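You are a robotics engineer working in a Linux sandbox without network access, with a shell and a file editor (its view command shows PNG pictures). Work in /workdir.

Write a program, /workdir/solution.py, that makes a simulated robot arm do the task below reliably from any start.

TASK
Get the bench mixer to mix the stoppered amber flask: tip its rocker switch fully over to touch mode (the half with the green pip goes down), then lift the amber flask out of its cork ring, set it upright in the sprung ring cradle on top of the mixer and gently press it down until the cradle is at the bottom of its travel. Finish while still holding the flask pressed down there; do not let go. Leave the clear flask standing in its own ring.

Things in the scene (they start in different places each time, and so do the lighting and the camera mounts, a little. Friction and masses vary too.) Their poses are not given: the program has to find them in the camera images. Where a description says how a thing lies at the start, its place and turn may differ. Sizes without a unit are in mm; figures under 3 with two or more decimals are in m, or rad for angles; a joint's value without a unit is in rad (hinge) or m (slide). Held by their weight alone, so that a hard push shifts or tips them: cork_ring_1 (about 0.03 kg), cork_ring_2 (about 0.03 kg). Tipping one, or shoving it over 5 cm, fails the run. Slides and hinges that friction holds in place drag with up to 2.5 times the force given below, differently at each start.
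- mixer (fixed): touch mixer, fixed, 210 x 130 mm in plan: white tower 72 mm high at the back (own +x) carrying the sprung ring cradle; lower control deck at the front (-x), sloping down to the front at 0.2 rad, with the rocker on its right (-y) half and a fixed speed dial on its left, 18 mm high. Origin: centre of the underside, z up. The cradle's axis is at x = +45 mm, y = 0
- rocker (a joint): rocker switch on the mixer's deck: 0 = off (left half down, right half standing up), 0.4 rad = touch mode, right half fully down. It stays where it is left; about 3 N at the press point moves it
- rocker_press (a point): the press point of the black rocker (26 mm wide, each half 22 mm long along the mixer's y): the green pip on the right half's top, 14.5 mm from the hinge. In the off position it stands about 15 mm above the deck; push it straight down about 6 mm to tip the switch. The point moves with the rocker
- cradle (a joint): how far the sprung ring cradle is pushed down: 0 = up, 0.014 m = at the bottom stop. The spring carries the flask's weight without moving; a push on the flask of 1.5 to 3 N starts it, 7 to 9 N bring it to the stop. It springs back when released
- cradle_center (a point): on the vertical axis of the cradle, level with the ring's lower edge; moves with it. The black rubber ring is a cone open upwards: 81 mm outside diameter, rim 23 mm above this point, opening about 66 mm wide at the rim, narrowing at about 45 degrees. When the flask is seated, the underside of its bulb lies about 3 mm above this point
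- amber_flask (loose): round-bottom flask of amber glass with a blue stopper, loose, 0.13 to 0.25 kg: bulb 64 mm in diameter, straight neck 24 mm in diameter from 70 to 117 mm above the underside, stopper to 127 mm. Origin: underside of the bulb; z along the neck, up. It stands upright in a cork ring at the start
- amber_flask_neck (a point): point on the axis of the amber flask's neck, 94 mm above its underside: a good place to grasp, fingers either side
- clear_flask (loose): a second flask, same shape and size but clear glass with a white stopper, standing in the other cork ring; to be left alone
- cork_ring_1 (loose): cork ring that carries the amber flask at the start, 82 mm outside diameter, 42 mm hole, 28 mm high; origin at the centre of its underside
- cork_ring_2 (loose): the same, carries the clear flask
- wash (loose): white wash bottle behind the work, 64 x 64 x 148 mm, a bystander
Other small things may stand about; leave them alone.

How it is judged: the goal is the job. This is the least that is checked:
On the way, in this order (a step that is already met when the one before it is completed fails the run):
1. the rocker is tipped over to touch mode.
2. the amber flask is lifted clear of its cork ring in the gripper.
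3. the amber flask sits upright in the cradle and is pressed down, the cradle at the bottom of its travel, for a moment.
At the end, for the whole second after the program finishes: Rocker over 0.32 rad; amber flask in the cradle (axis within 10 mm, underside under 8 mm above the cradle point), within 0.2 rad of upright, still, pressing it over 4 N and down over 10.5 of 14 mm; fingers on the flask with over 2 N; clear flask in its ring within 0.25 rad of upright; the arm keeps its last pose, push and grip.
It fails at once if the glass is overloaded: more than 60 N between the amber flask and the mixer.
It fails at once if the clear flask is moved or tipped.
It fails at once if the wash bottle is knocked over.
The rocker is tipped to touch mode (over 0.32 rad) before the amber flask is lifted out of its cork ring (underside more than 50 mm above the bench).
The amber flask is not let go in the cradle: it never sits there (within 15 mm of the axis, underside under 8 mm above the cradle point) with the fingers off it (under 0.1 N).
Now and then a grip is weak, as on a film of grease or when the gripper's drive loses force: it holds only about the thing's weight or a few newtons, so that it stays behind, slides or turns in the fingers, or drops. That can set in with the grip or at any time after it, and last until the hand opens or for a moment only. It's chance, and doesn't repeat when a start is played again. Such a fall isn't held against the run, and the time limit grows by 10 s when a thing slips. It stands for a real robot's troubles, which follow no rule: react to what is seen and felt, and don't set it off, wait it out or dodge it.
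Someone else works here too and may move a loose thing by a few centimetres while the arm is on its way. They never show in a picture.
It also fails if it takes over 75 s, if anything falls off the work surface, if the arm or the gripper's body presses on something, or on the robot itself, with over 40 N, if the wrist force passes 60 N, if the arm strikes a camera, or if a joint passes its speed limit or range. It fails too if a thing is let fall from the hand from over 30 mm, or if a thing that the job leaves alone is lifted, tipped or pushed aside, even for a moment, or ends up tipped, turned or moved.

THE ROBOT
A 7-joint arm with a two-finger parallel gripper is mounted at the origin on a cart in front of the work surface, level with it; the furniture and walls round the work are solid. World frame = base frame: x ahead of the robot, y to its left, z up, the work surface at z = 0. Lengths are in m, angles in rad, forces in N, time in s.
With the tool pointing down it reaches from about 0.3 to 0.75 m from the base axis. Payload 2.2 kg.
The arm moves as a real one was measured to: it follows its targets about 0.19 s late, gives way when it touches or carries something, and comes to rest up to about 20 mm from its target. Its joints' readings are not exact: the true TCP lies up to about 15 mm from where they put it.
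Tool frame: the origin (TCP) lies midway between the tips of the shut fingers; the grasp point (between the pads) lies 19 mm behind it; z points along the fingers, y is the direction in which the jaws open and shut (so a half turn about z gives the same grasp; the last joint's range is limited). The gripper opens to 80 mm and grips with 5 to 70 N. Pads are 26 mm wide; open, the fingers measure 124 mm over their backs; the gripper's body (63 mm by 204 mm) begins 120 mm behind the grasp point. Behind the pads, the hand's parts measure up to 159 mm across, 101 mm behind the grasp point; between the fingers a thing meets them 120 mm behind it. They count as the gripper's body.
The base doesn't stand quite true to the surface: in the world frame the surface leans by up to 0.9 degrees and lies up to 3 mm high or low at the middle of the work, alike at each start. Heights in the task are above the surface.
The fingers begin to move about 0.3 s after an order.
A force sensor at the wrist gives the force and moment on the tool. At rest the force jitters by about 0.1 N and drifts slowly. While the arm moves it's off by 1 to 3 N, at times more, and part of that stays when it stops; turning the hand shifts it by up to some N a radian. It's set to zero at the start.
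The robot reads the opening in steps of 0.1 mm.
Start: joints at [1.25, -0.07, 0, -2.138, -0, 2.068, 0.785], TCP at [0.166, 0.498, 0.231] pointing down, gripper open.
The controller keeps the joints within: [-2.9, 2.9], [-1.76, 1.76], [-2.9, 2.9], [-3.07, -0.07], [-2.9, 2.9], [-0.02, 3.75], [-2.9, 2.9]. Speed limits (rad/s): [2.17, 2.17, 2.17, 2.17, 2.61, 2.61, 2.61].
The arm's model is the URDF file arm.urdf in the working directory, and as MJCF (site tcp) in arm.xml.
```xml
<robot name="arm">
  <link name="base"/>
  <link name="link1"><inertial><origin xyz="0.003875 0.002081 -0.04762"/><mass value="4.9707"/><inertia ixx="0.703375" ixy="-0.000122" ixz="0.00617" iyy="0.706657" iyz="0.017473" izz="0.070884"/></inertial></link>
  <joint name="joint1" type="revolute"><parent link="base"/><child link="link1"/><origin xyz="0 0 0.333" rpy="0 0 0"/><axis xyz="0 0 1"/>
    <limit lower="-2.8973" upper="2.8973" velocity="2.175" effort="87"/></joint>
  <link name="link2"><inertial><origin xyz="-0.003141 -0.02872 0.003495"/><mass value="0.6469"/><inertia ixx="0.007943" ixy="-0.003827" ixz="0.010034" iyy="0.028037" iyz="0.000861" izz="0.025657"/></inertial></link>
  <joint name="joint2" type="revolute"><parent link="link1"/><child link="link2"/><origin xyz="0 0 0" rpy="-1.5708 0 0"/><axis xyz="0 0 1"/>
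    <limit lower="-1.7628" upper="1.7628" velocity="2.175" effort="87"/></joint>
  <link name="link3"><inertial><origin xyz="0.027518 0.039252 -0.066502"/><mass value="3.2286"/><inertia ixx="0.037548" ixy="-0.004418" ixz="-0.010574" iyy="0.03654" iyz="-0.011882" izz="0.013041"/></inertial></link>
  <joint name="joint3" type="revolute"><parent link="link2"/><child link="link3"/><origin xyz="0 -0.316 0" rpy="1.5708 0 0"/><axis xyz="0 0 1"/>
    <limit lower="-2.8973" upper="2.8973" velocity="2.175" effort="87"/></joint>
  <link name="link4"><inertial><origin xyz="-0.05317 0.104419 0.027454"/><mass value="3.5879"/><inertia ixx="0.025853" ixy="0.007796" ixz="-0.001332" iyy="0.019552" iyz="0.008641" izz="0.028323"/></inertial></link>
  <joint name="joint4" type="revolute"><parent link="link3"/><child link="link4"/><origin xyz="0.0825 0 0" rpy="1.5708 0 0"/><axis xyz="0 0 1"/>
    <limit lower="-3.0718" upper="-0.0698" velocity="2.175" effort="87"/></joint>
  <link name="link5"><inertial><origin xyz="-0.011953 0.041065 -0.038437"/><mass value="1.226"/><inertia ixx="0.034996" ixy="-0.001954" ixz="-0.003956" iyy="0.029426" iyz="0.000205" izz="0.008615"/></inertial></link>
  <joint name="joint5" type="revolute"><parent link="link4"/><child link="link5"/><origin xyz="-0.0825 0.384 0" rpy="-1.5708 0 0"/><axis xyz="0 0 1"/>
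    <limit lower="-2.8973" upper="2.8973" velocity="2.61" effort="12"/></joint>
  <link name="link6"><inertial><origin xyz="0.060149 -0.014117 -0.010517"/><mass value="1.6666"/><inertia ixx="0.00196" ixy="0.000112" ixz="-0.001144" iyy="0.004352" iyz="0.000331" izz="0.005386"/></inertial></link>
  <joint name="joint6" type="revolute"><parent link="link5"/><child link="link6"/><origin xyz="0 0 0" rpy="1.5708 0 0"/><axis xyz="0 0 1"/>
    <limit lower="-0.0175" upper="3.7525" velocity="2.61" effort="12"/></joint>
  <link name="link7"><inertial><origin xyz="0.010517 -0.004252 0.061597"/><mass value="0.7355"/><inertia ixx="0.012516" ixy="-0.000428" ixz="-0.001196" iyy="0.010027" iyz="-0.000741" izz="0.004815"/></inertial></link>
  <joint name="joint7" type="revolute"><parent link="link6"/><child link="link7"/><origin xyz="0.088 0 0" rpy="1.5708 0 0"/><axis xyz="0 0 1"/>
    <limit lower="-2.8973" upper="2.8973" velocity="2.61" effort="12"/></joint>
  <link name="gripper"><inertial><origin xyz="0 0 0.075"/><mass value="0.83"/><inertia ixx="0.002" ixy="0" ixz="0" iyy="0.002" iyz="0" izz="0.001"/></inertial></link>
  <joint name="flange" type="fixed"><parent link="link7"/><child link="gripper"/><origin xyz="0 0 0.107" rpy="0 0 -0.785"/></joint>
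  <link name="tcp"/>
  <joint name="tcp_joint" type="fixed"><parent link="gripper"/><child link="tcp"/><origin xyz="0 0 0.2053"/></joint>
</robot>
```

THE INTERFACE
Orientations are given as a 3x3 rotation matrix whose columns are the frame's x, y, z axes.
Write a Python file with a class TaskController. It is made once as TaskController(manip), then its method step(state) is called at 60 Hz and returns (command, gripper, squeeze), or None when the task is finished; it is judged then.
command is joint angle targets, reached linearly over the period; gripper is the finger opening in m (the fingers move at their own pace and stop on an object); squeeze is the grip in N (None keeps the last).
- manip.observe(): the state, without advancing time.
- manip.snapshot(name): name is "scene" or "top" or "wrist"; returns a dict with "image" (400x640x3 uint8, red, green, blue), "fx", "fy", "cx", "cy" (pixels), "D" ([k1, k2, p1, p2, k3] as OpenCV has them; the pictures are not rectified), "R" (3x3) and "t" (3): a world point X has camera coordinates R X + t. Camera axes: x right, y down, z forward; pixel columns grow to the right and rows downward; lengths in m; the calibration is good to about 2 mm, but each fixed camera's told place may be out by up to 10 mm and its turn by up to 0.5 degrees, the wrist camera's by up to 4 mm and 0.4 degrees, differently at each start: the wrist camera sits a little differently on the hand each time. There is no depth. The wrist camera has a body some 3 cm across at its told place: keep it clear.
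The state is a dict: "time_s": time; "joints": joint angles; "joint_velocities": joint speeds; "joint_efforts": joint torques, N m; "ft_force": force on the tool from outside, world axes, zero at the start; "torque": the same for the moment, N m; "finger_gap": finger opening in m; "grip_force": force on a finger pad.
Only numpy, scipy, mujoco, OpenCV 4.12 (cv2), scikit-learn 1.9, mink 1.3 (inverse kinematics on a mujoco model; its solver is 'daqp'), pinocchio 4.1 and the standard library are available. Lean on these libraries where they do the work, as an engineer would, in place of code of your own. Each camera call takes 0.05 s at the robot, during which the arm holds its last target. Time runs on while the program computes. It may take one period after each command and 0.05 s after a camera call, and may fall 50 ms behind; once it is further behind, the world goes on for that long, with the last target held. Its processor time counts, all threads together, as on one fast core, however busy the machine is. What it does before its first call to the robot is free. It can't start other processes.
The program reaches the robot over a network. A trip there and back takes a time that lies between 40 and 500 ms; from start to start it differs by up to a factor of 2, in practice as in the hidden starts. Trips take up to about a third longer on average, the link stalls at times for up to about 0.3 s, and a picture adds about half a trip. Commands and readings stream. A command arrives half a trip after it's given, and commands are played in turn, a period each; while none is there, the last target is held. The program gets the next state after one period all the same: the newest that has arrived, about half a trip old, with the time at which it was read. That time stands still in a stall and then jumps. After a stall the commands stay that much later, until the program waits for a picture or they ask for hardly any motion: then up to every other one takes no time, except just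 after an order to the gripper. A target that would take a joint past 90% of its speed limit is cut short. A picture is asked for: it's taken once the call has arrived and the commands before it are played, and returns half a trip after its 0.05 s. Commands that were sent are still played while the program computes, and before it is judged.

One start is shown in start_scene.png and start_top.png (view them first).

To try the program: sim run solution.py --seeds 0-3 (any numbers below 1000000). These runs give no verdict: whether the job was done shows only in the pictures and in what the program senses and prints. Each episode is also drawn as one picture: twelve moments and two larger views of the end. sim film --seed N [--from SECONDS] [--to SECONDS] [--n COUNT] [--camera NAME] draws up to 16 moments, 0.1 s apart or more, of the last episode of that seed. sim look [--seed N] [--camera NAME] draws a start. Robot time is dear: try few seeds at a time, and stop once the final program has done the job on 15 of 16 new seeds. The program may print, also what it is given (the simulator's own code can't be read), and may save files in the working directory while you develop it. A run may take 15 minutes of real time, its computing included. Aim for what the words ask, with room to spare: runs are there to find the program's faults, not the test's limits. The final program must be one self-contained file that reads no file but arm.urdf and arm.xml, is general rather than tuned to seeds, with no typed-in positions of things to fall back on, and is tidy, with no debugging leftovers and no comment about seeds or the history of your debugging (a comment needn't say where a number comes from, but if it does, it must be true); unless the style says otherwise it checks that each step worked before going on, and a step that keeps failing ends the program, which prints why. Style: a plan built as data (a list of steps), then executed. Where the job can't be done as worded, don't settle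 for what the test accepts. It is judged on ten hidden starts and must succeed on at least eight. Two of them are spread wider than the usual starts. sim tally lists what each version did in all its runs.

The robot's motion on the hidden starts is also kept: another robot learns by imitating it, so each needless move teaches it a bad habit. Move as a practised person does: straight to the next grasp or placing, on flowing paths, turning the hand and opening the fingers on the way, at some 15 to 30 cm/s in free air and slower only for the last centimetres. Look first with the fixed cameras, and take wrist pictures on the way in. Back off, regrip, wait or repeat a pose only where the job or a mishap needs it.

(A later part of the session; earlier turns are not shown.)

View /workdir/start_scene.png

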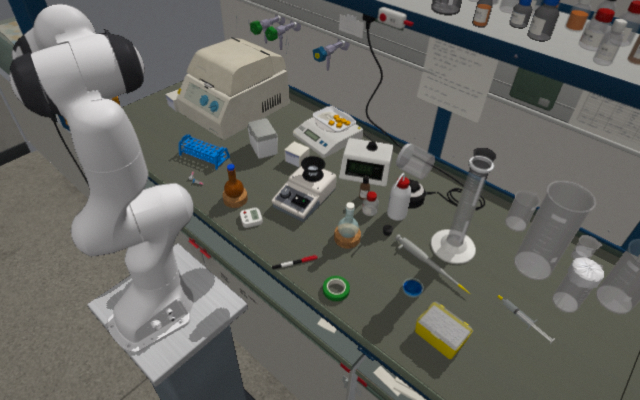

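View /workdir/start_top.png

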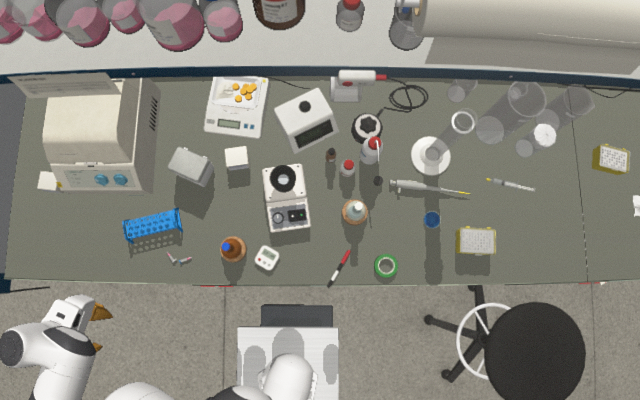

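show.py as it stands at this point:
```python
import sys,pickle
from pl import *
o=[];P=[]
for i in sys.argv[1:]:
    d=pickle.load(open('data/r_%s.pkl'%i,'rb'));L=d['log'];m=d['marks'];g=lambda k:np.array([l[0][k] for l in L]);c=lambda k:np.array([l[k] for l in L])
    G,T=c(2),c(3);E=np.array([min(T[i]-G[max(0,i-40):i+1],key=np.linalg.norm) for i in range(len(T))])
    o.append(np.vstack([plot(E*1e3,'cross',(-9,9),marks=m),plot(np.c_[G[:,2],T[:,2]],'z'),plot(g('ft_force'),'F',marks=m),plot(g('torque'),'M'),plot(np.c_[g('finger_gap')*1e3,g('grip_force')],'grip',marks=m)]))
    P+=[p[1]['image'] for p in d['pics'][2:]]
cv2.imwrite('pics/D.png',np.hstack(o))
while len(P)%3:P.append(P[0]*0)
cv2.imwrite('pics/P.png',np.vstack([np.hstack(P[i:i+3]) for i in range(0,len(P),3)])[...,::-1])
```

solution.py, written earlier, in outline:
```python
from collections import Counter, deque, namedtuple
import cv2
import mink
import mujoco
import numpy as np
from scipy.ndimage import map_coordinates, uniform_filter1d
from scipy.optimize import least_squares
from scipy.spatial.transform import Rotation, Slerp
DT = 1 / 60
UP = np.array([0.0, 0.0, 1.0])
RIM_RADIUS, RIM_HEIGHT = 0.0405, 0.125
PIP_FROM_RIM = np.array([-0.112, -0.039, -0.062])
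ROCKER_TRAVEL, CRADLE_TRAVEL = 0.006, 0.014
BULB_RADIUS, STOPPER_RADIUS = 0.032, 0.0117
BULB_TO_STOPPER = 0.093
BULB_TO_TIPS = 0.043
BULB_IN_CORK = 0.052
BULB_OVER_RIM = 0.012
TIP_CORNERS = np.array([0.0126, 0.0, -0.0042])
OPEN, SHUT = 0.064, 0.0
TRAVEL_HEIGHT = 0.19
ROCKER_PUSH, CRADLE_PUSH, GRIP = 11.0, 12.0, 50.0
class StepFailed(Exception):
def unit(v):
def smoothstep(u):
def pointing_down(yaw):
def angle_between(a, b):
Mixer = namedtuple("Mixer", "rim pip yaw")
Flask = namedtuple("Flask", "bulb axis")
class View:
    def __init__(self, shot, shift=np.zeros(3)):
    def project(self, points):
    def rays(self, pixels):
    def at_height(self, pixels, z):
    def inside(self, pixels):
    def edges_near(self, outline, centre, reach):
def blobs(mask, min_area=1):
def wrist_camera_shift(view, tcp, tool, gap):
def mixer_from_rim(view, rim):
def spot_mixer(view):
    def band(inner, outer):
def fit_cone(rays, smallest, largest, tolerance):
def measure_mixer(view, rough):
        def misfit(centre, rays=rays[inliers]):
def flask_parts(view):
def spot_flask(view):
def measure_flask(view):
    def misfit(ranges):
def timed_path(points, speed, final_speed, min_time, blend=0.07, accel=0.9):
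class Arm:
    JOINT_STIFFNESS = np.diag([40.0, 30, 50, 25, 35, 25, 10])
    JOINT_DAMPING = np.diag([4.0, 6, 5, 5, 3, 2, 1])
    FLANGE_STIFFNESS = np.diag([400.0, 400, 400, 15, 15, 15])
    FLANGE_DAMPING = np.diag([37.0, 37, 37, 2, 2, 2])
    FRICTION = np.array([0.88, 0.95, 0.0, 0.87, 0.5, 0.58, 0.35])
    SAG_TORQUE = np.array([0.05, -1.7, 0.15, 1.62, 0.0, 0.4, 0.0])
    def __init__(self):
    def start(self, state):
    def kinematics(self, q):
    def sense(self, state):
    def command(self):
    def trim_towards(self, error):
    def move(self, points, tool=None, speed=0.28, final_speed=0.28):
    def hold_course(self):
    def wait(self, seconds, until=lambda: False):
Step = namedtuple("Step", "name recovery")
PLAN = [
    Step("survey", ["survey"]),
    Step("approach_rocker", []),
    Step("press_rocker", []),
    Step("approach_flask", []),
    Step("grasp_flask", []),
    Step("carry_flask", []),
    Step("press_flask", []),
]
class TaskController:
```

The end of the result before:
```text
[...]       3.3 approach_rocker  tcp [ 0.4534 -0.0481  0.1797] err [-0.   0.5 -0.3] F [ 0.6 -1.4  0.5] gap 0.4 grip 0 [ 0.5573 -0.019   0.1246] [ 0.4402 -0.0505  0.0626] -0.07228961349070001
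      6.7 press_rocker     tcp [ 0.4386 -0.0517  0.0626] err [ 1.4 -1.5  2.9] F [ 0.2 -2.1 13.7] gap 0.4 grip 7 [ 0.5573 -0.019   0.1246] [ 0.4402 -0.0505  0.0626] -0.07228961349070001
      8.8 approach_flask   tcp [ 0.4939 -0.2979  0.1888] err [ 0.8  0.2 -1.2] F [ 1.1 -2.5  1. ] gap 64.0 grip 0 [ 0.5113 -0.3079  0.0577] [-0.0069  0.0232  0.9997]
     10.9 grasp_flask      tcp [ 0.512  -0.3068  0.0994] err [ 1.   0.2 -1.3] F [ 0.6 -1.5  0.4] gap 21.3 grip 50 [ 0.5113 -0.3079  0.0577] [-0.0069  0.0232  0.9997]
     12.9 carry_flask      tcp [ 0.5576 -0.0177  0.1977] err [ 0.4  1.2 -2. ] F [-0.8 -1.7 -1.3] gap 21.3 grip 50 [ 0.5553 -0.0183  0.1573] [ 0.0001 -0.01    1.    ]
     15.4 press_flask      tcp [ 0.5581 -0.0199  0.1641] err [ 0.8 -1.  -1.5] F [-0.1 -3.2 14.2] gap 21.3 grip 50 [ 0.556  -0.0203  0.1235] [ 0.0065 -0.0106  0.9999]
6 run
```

```bash
cd /workdir; python show.py 551620 202399 114724; cp pics/P.png pics/P1.png; python show.py 202399 114724; ls pics | grep film_18
```

View /workdir/pics/D.png

View /workdir/pics/P1.png

View /workdir/pics/film_18_3.png

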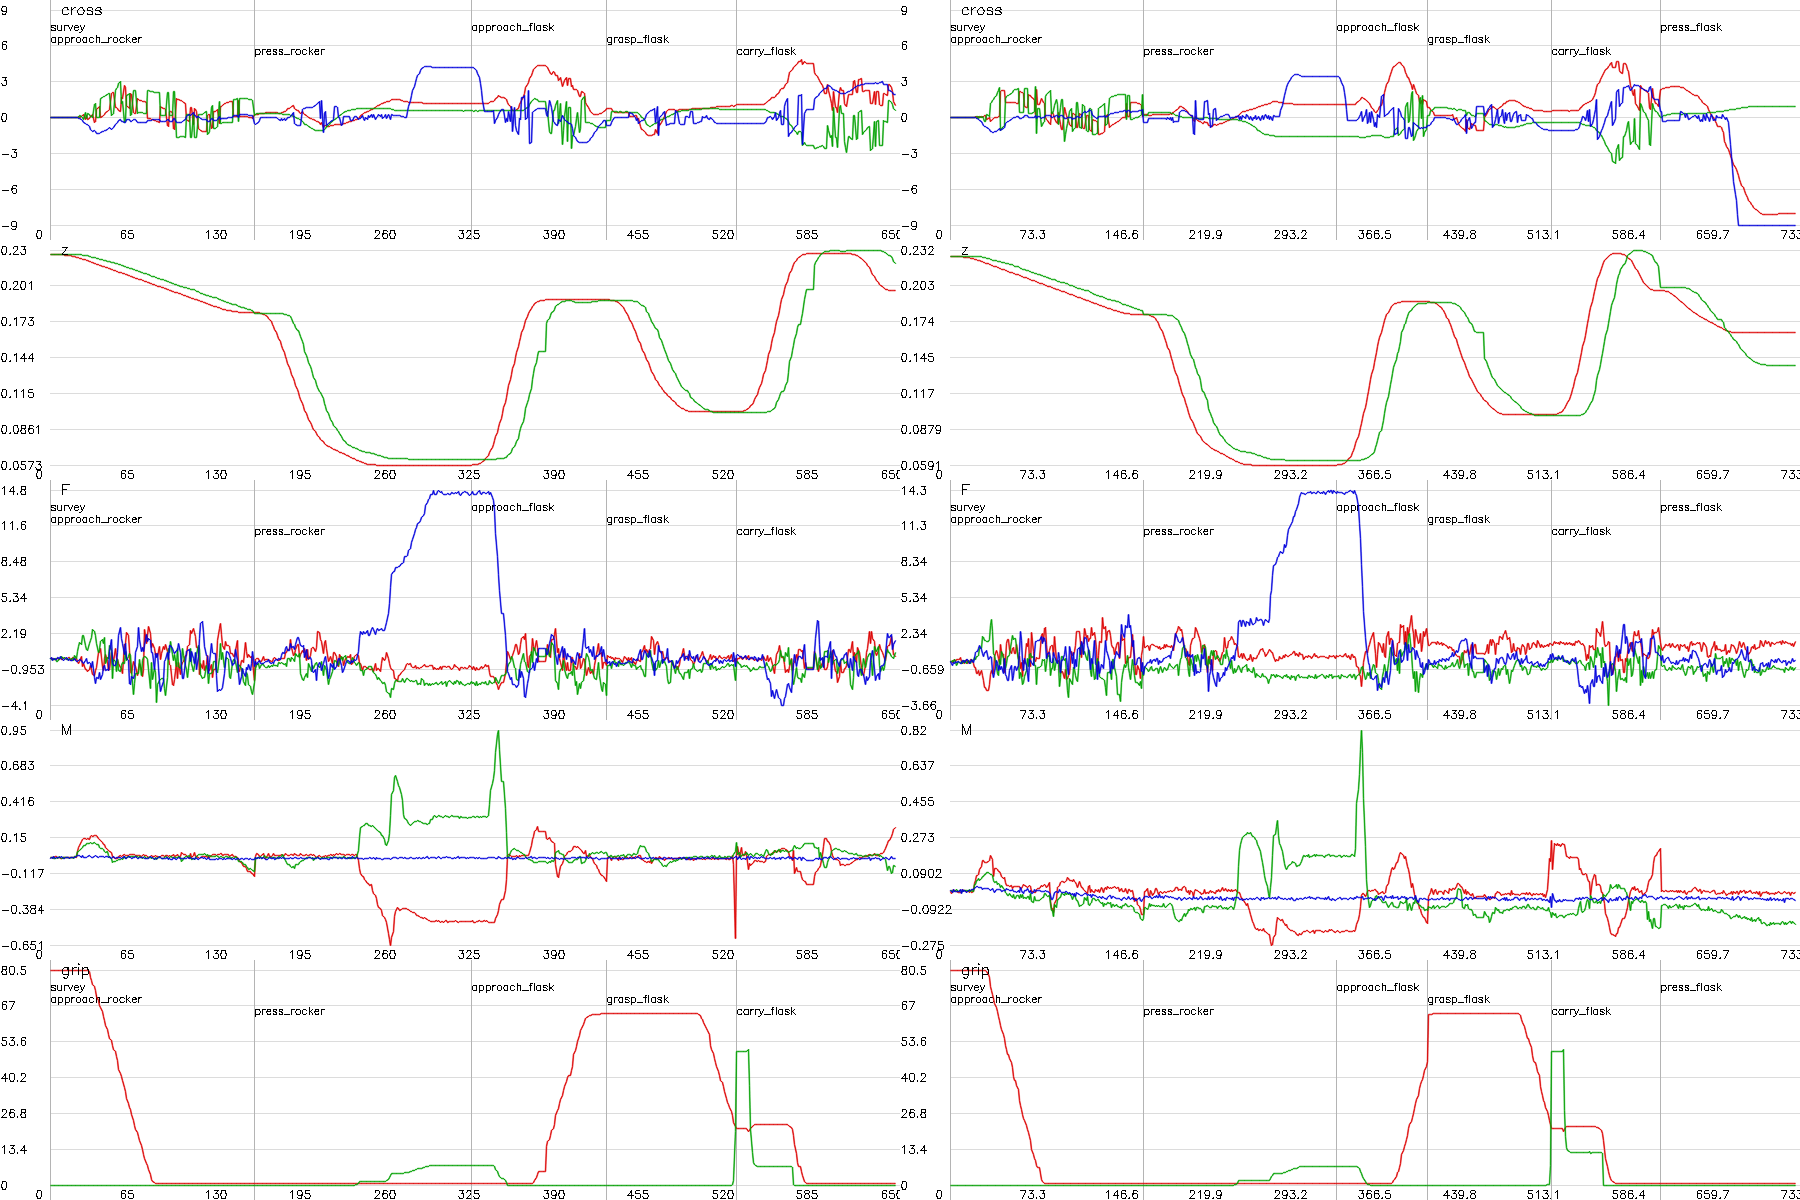

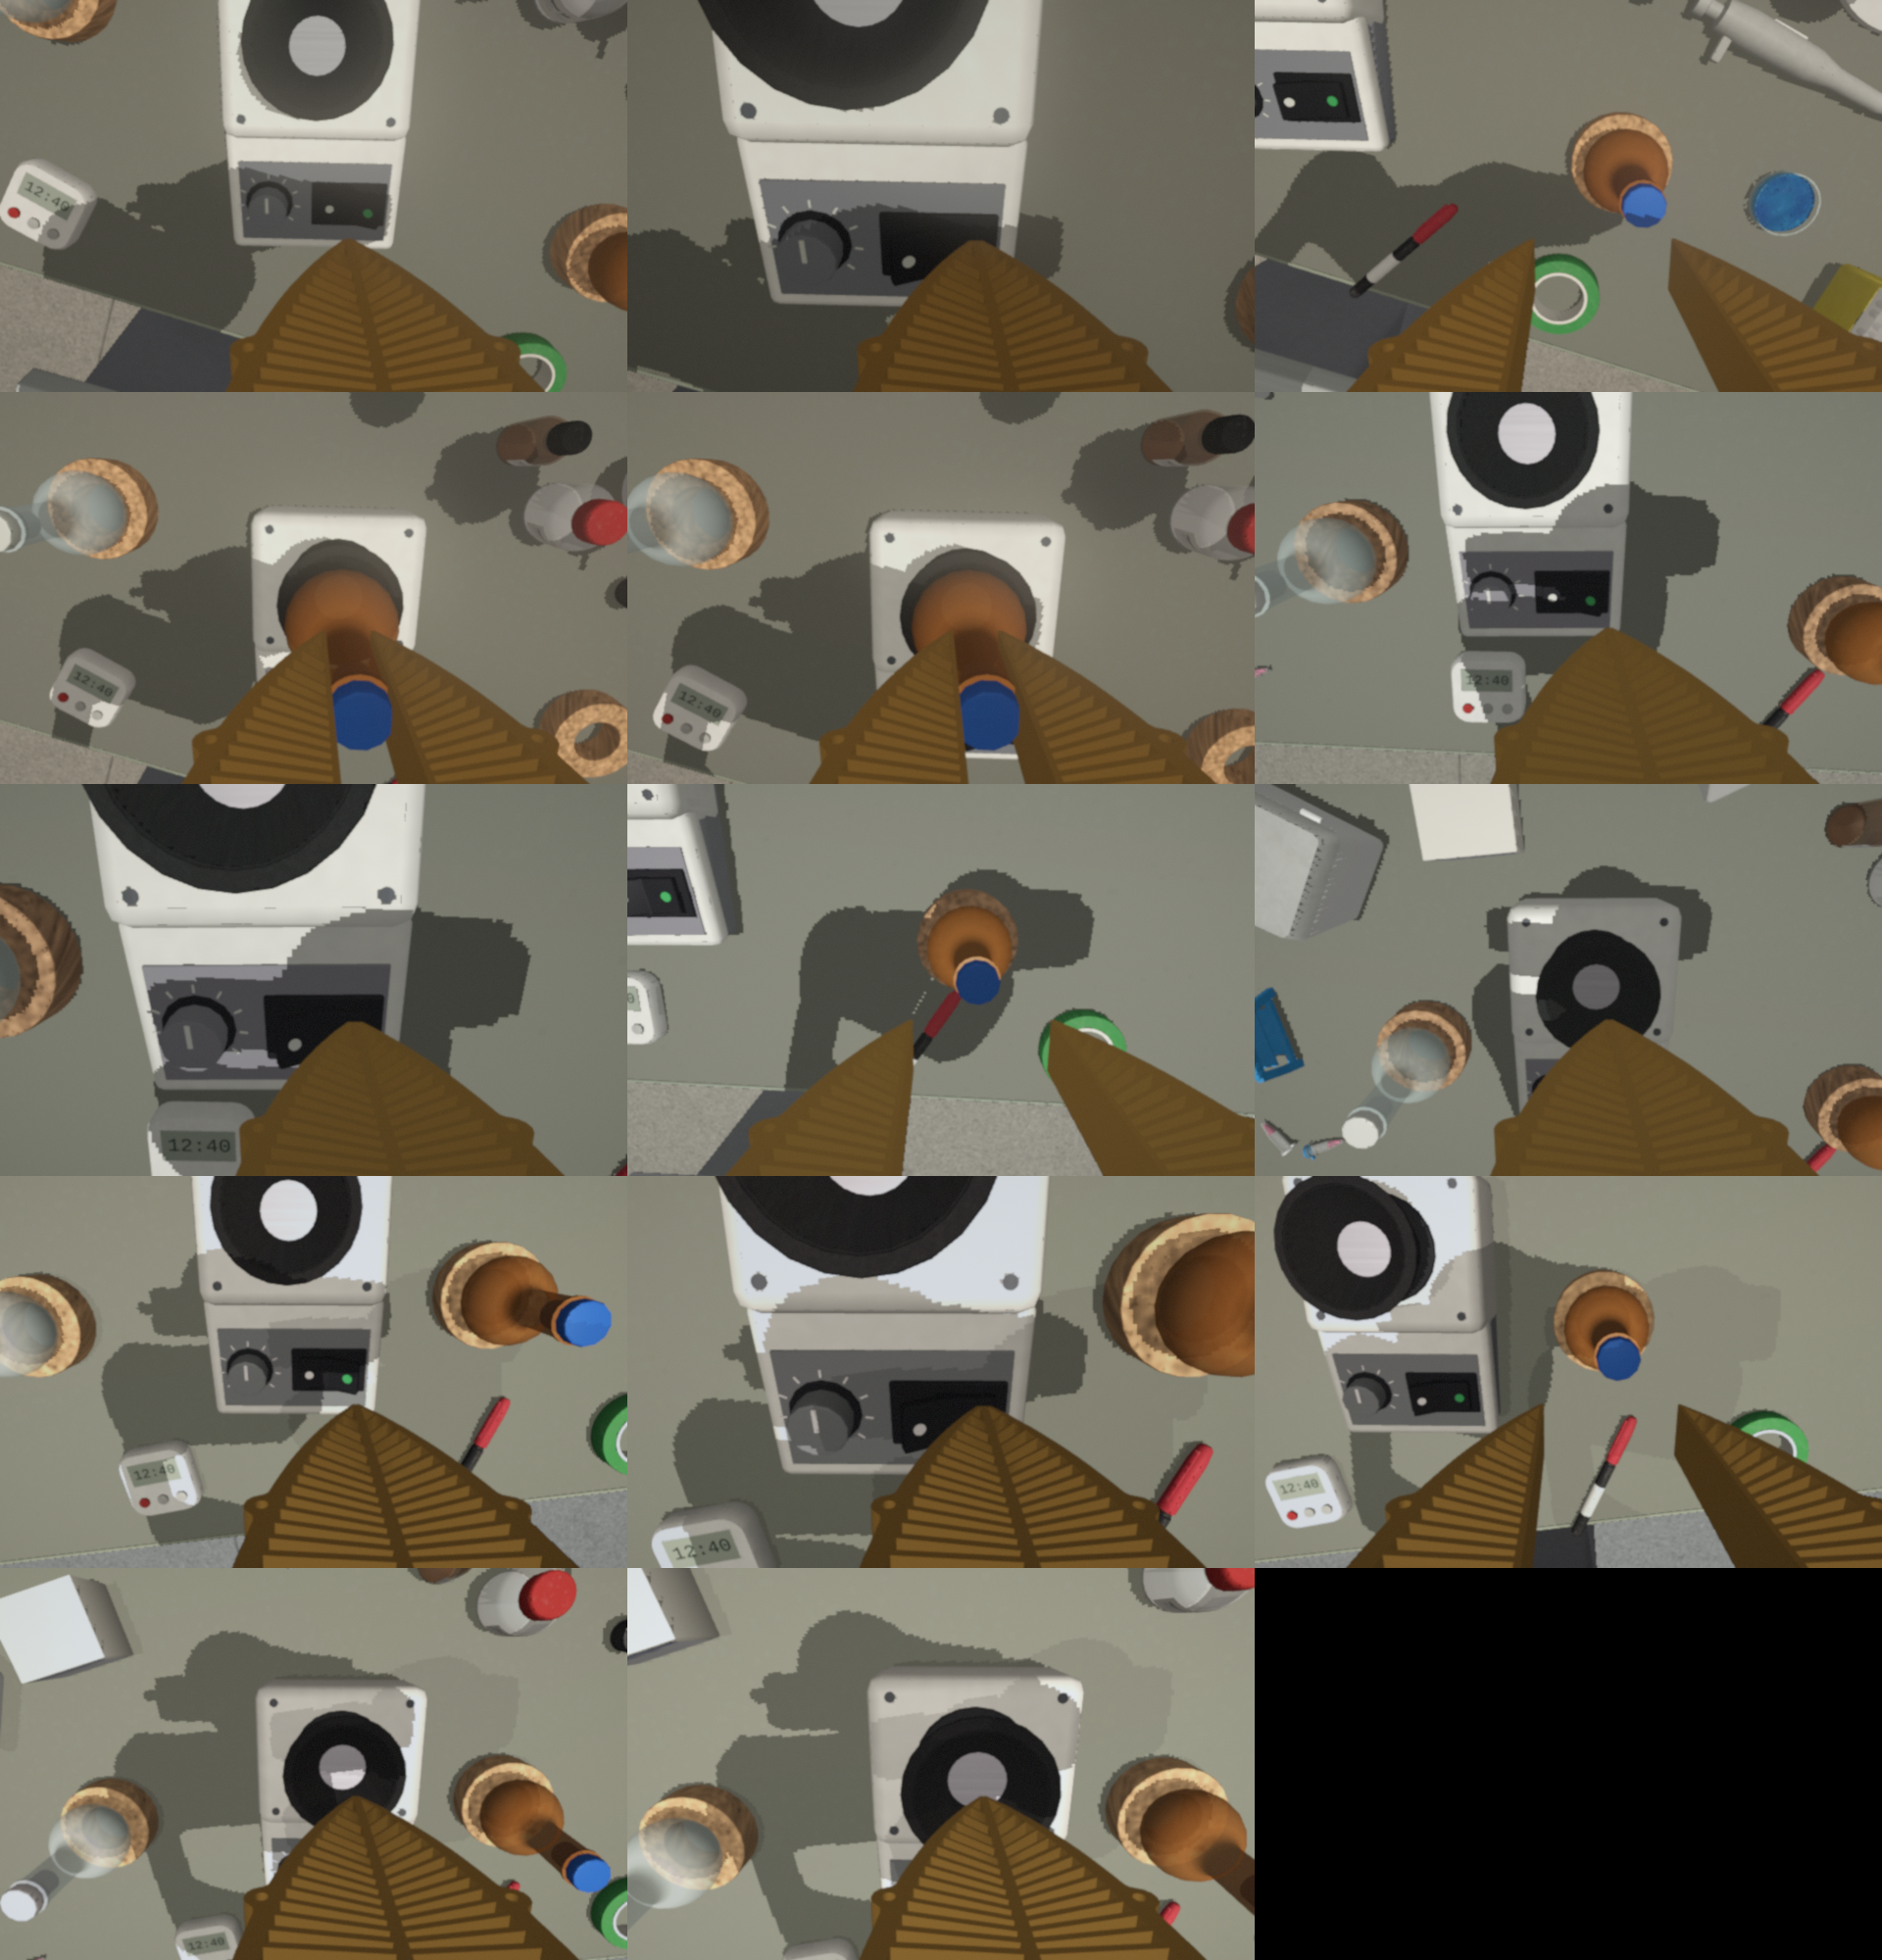

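```text
The path /workdir/pics/film_18_3.png does not exist. Please provide a valid path.
```

```bash
cd /workdir; cat > exp.py <<'E'

def carry_flask(self):
    arm=self.arm;g=arm.goal.copy();d=np.array([.1,-.02,0])
    yield from arm.move([g+.05*UP,g+d+.05*UP,g+d-.012*UP]);yield from arm.wait(.2)
    arm.opening=.08;yield from arm.wait(1.0)
    yield from arm.move([g+d+.1*UP]);self.look('wrist');self.look('top');yield from arm.wait(1);self.look('wrist')
def press_flask(self):
    yield from self.arm.wait(1);self.look('wrist')
TaskController.carry_flask=carry_flask;TaskController.press_flask=press_flask
GRIP=30.;BULB_TO_TIPS=.0375
E
cat solution.py exp.py devtail.py > dev.py; sim run dev.py --seeds 3 | tail -6; python show.py 202399
cat > t7.py <<'E'
from solution import *
import pickle,glob
# rocker angle from the two pips in the picture taken over the flask
for f in sorted(glob.glob('data/r_*')):
    d=pickle.load(open(f,'rb'));m=Mixer(*d['mixer']);Rm=Rotation.from_euler('ZY',[m.yaw,-.2]).as_matrix()
    for n,c,i,step,st in d['pics']:
        if step not in('approach_flask',) or n!='wrist':continue
        v=View(c,d['shift']);r,g,b=v.log;ug=v.project(m.pip-.004*UP);uw=v.project(m.pip+Rm@[0,.028,0])
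        if not(v.inside(ug+8) and v.inside(uw-8)):continue
        G=min(blobs(g-np.maximum(r,b)>.2,15),key=lambda q:np.linalg.norm(q[0]-ug))[0];x,y=uw.astype(int)-12;P=v.image[y:y+25,x:x+25,2]
        if P.shape!=(25,25):continue
        W=min(blobs(P>.55*P[5:-5,5:-5].max(),15),key=lambda q:np.linalg.norm(q[0]-12))[0]+[x,y];X=v.at_height(G,m.pip[2]-.006)
        s=least_squares(lambda a:v.project(X+Rm@[0,.029*np.cos(a[0]-.2),.029*np.sin(a[0]-.2)])-W,[.2]);print(f,s.x.round(2),s.fun.round(1))
E
python t7.py
```

View /workdir/pics/P.png

```text
      8.2 approach_flask   tcp [ 0.4306 -0.2054  0.1894] err [ 0.9  0.5 -0.6] F [-0.  -2.   0.2] gap 64.0 grip 0 [ 0.4498 -0.2073  0.057 ] [-0.0085  0.019   0.9998]
     10.2 grasp_flask      tcp [ 0.4506 -0.2059  0.094 ] err [ 1.1  0.6 -0.5] F [ 0.  -0.6  0. ] gap 21.6 grip 30 [ 0.4498 -0.2073  0.057 ] [-0.0085  0.019   0.9998]
     14.9 carry_flask      tcp [ 0.5515 -0.2271  0.1923] err [ 2.  -0.5 -2.2] F [-0.2 -0.6 -0.3] gap 80.0 grip 0 [ 0.4498 -0.2073  0.057 ] [-0.0085  0.019   0.9998]
     16.4 press_flask      tcp [ 0.5515 -0.2271  0.1923] err [ 2.  -0.5 -2.2] F [-0.2 -0.6 -0.4] gap 80.0 grip 0 [ 0.4498 -0.2073  0.057 ] [-0.0085  0.019   0.9998]
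seed 3 drawn, picture: /workdir/pics/film_24_3.png
1 run
data/r_114724.pkl [0.37] [0.1 0. ]
data/r_551620.pkl [0.36] [0.1 0.1]
data/r_622990.pkl [0.38] [-0.1 -0.1]
```

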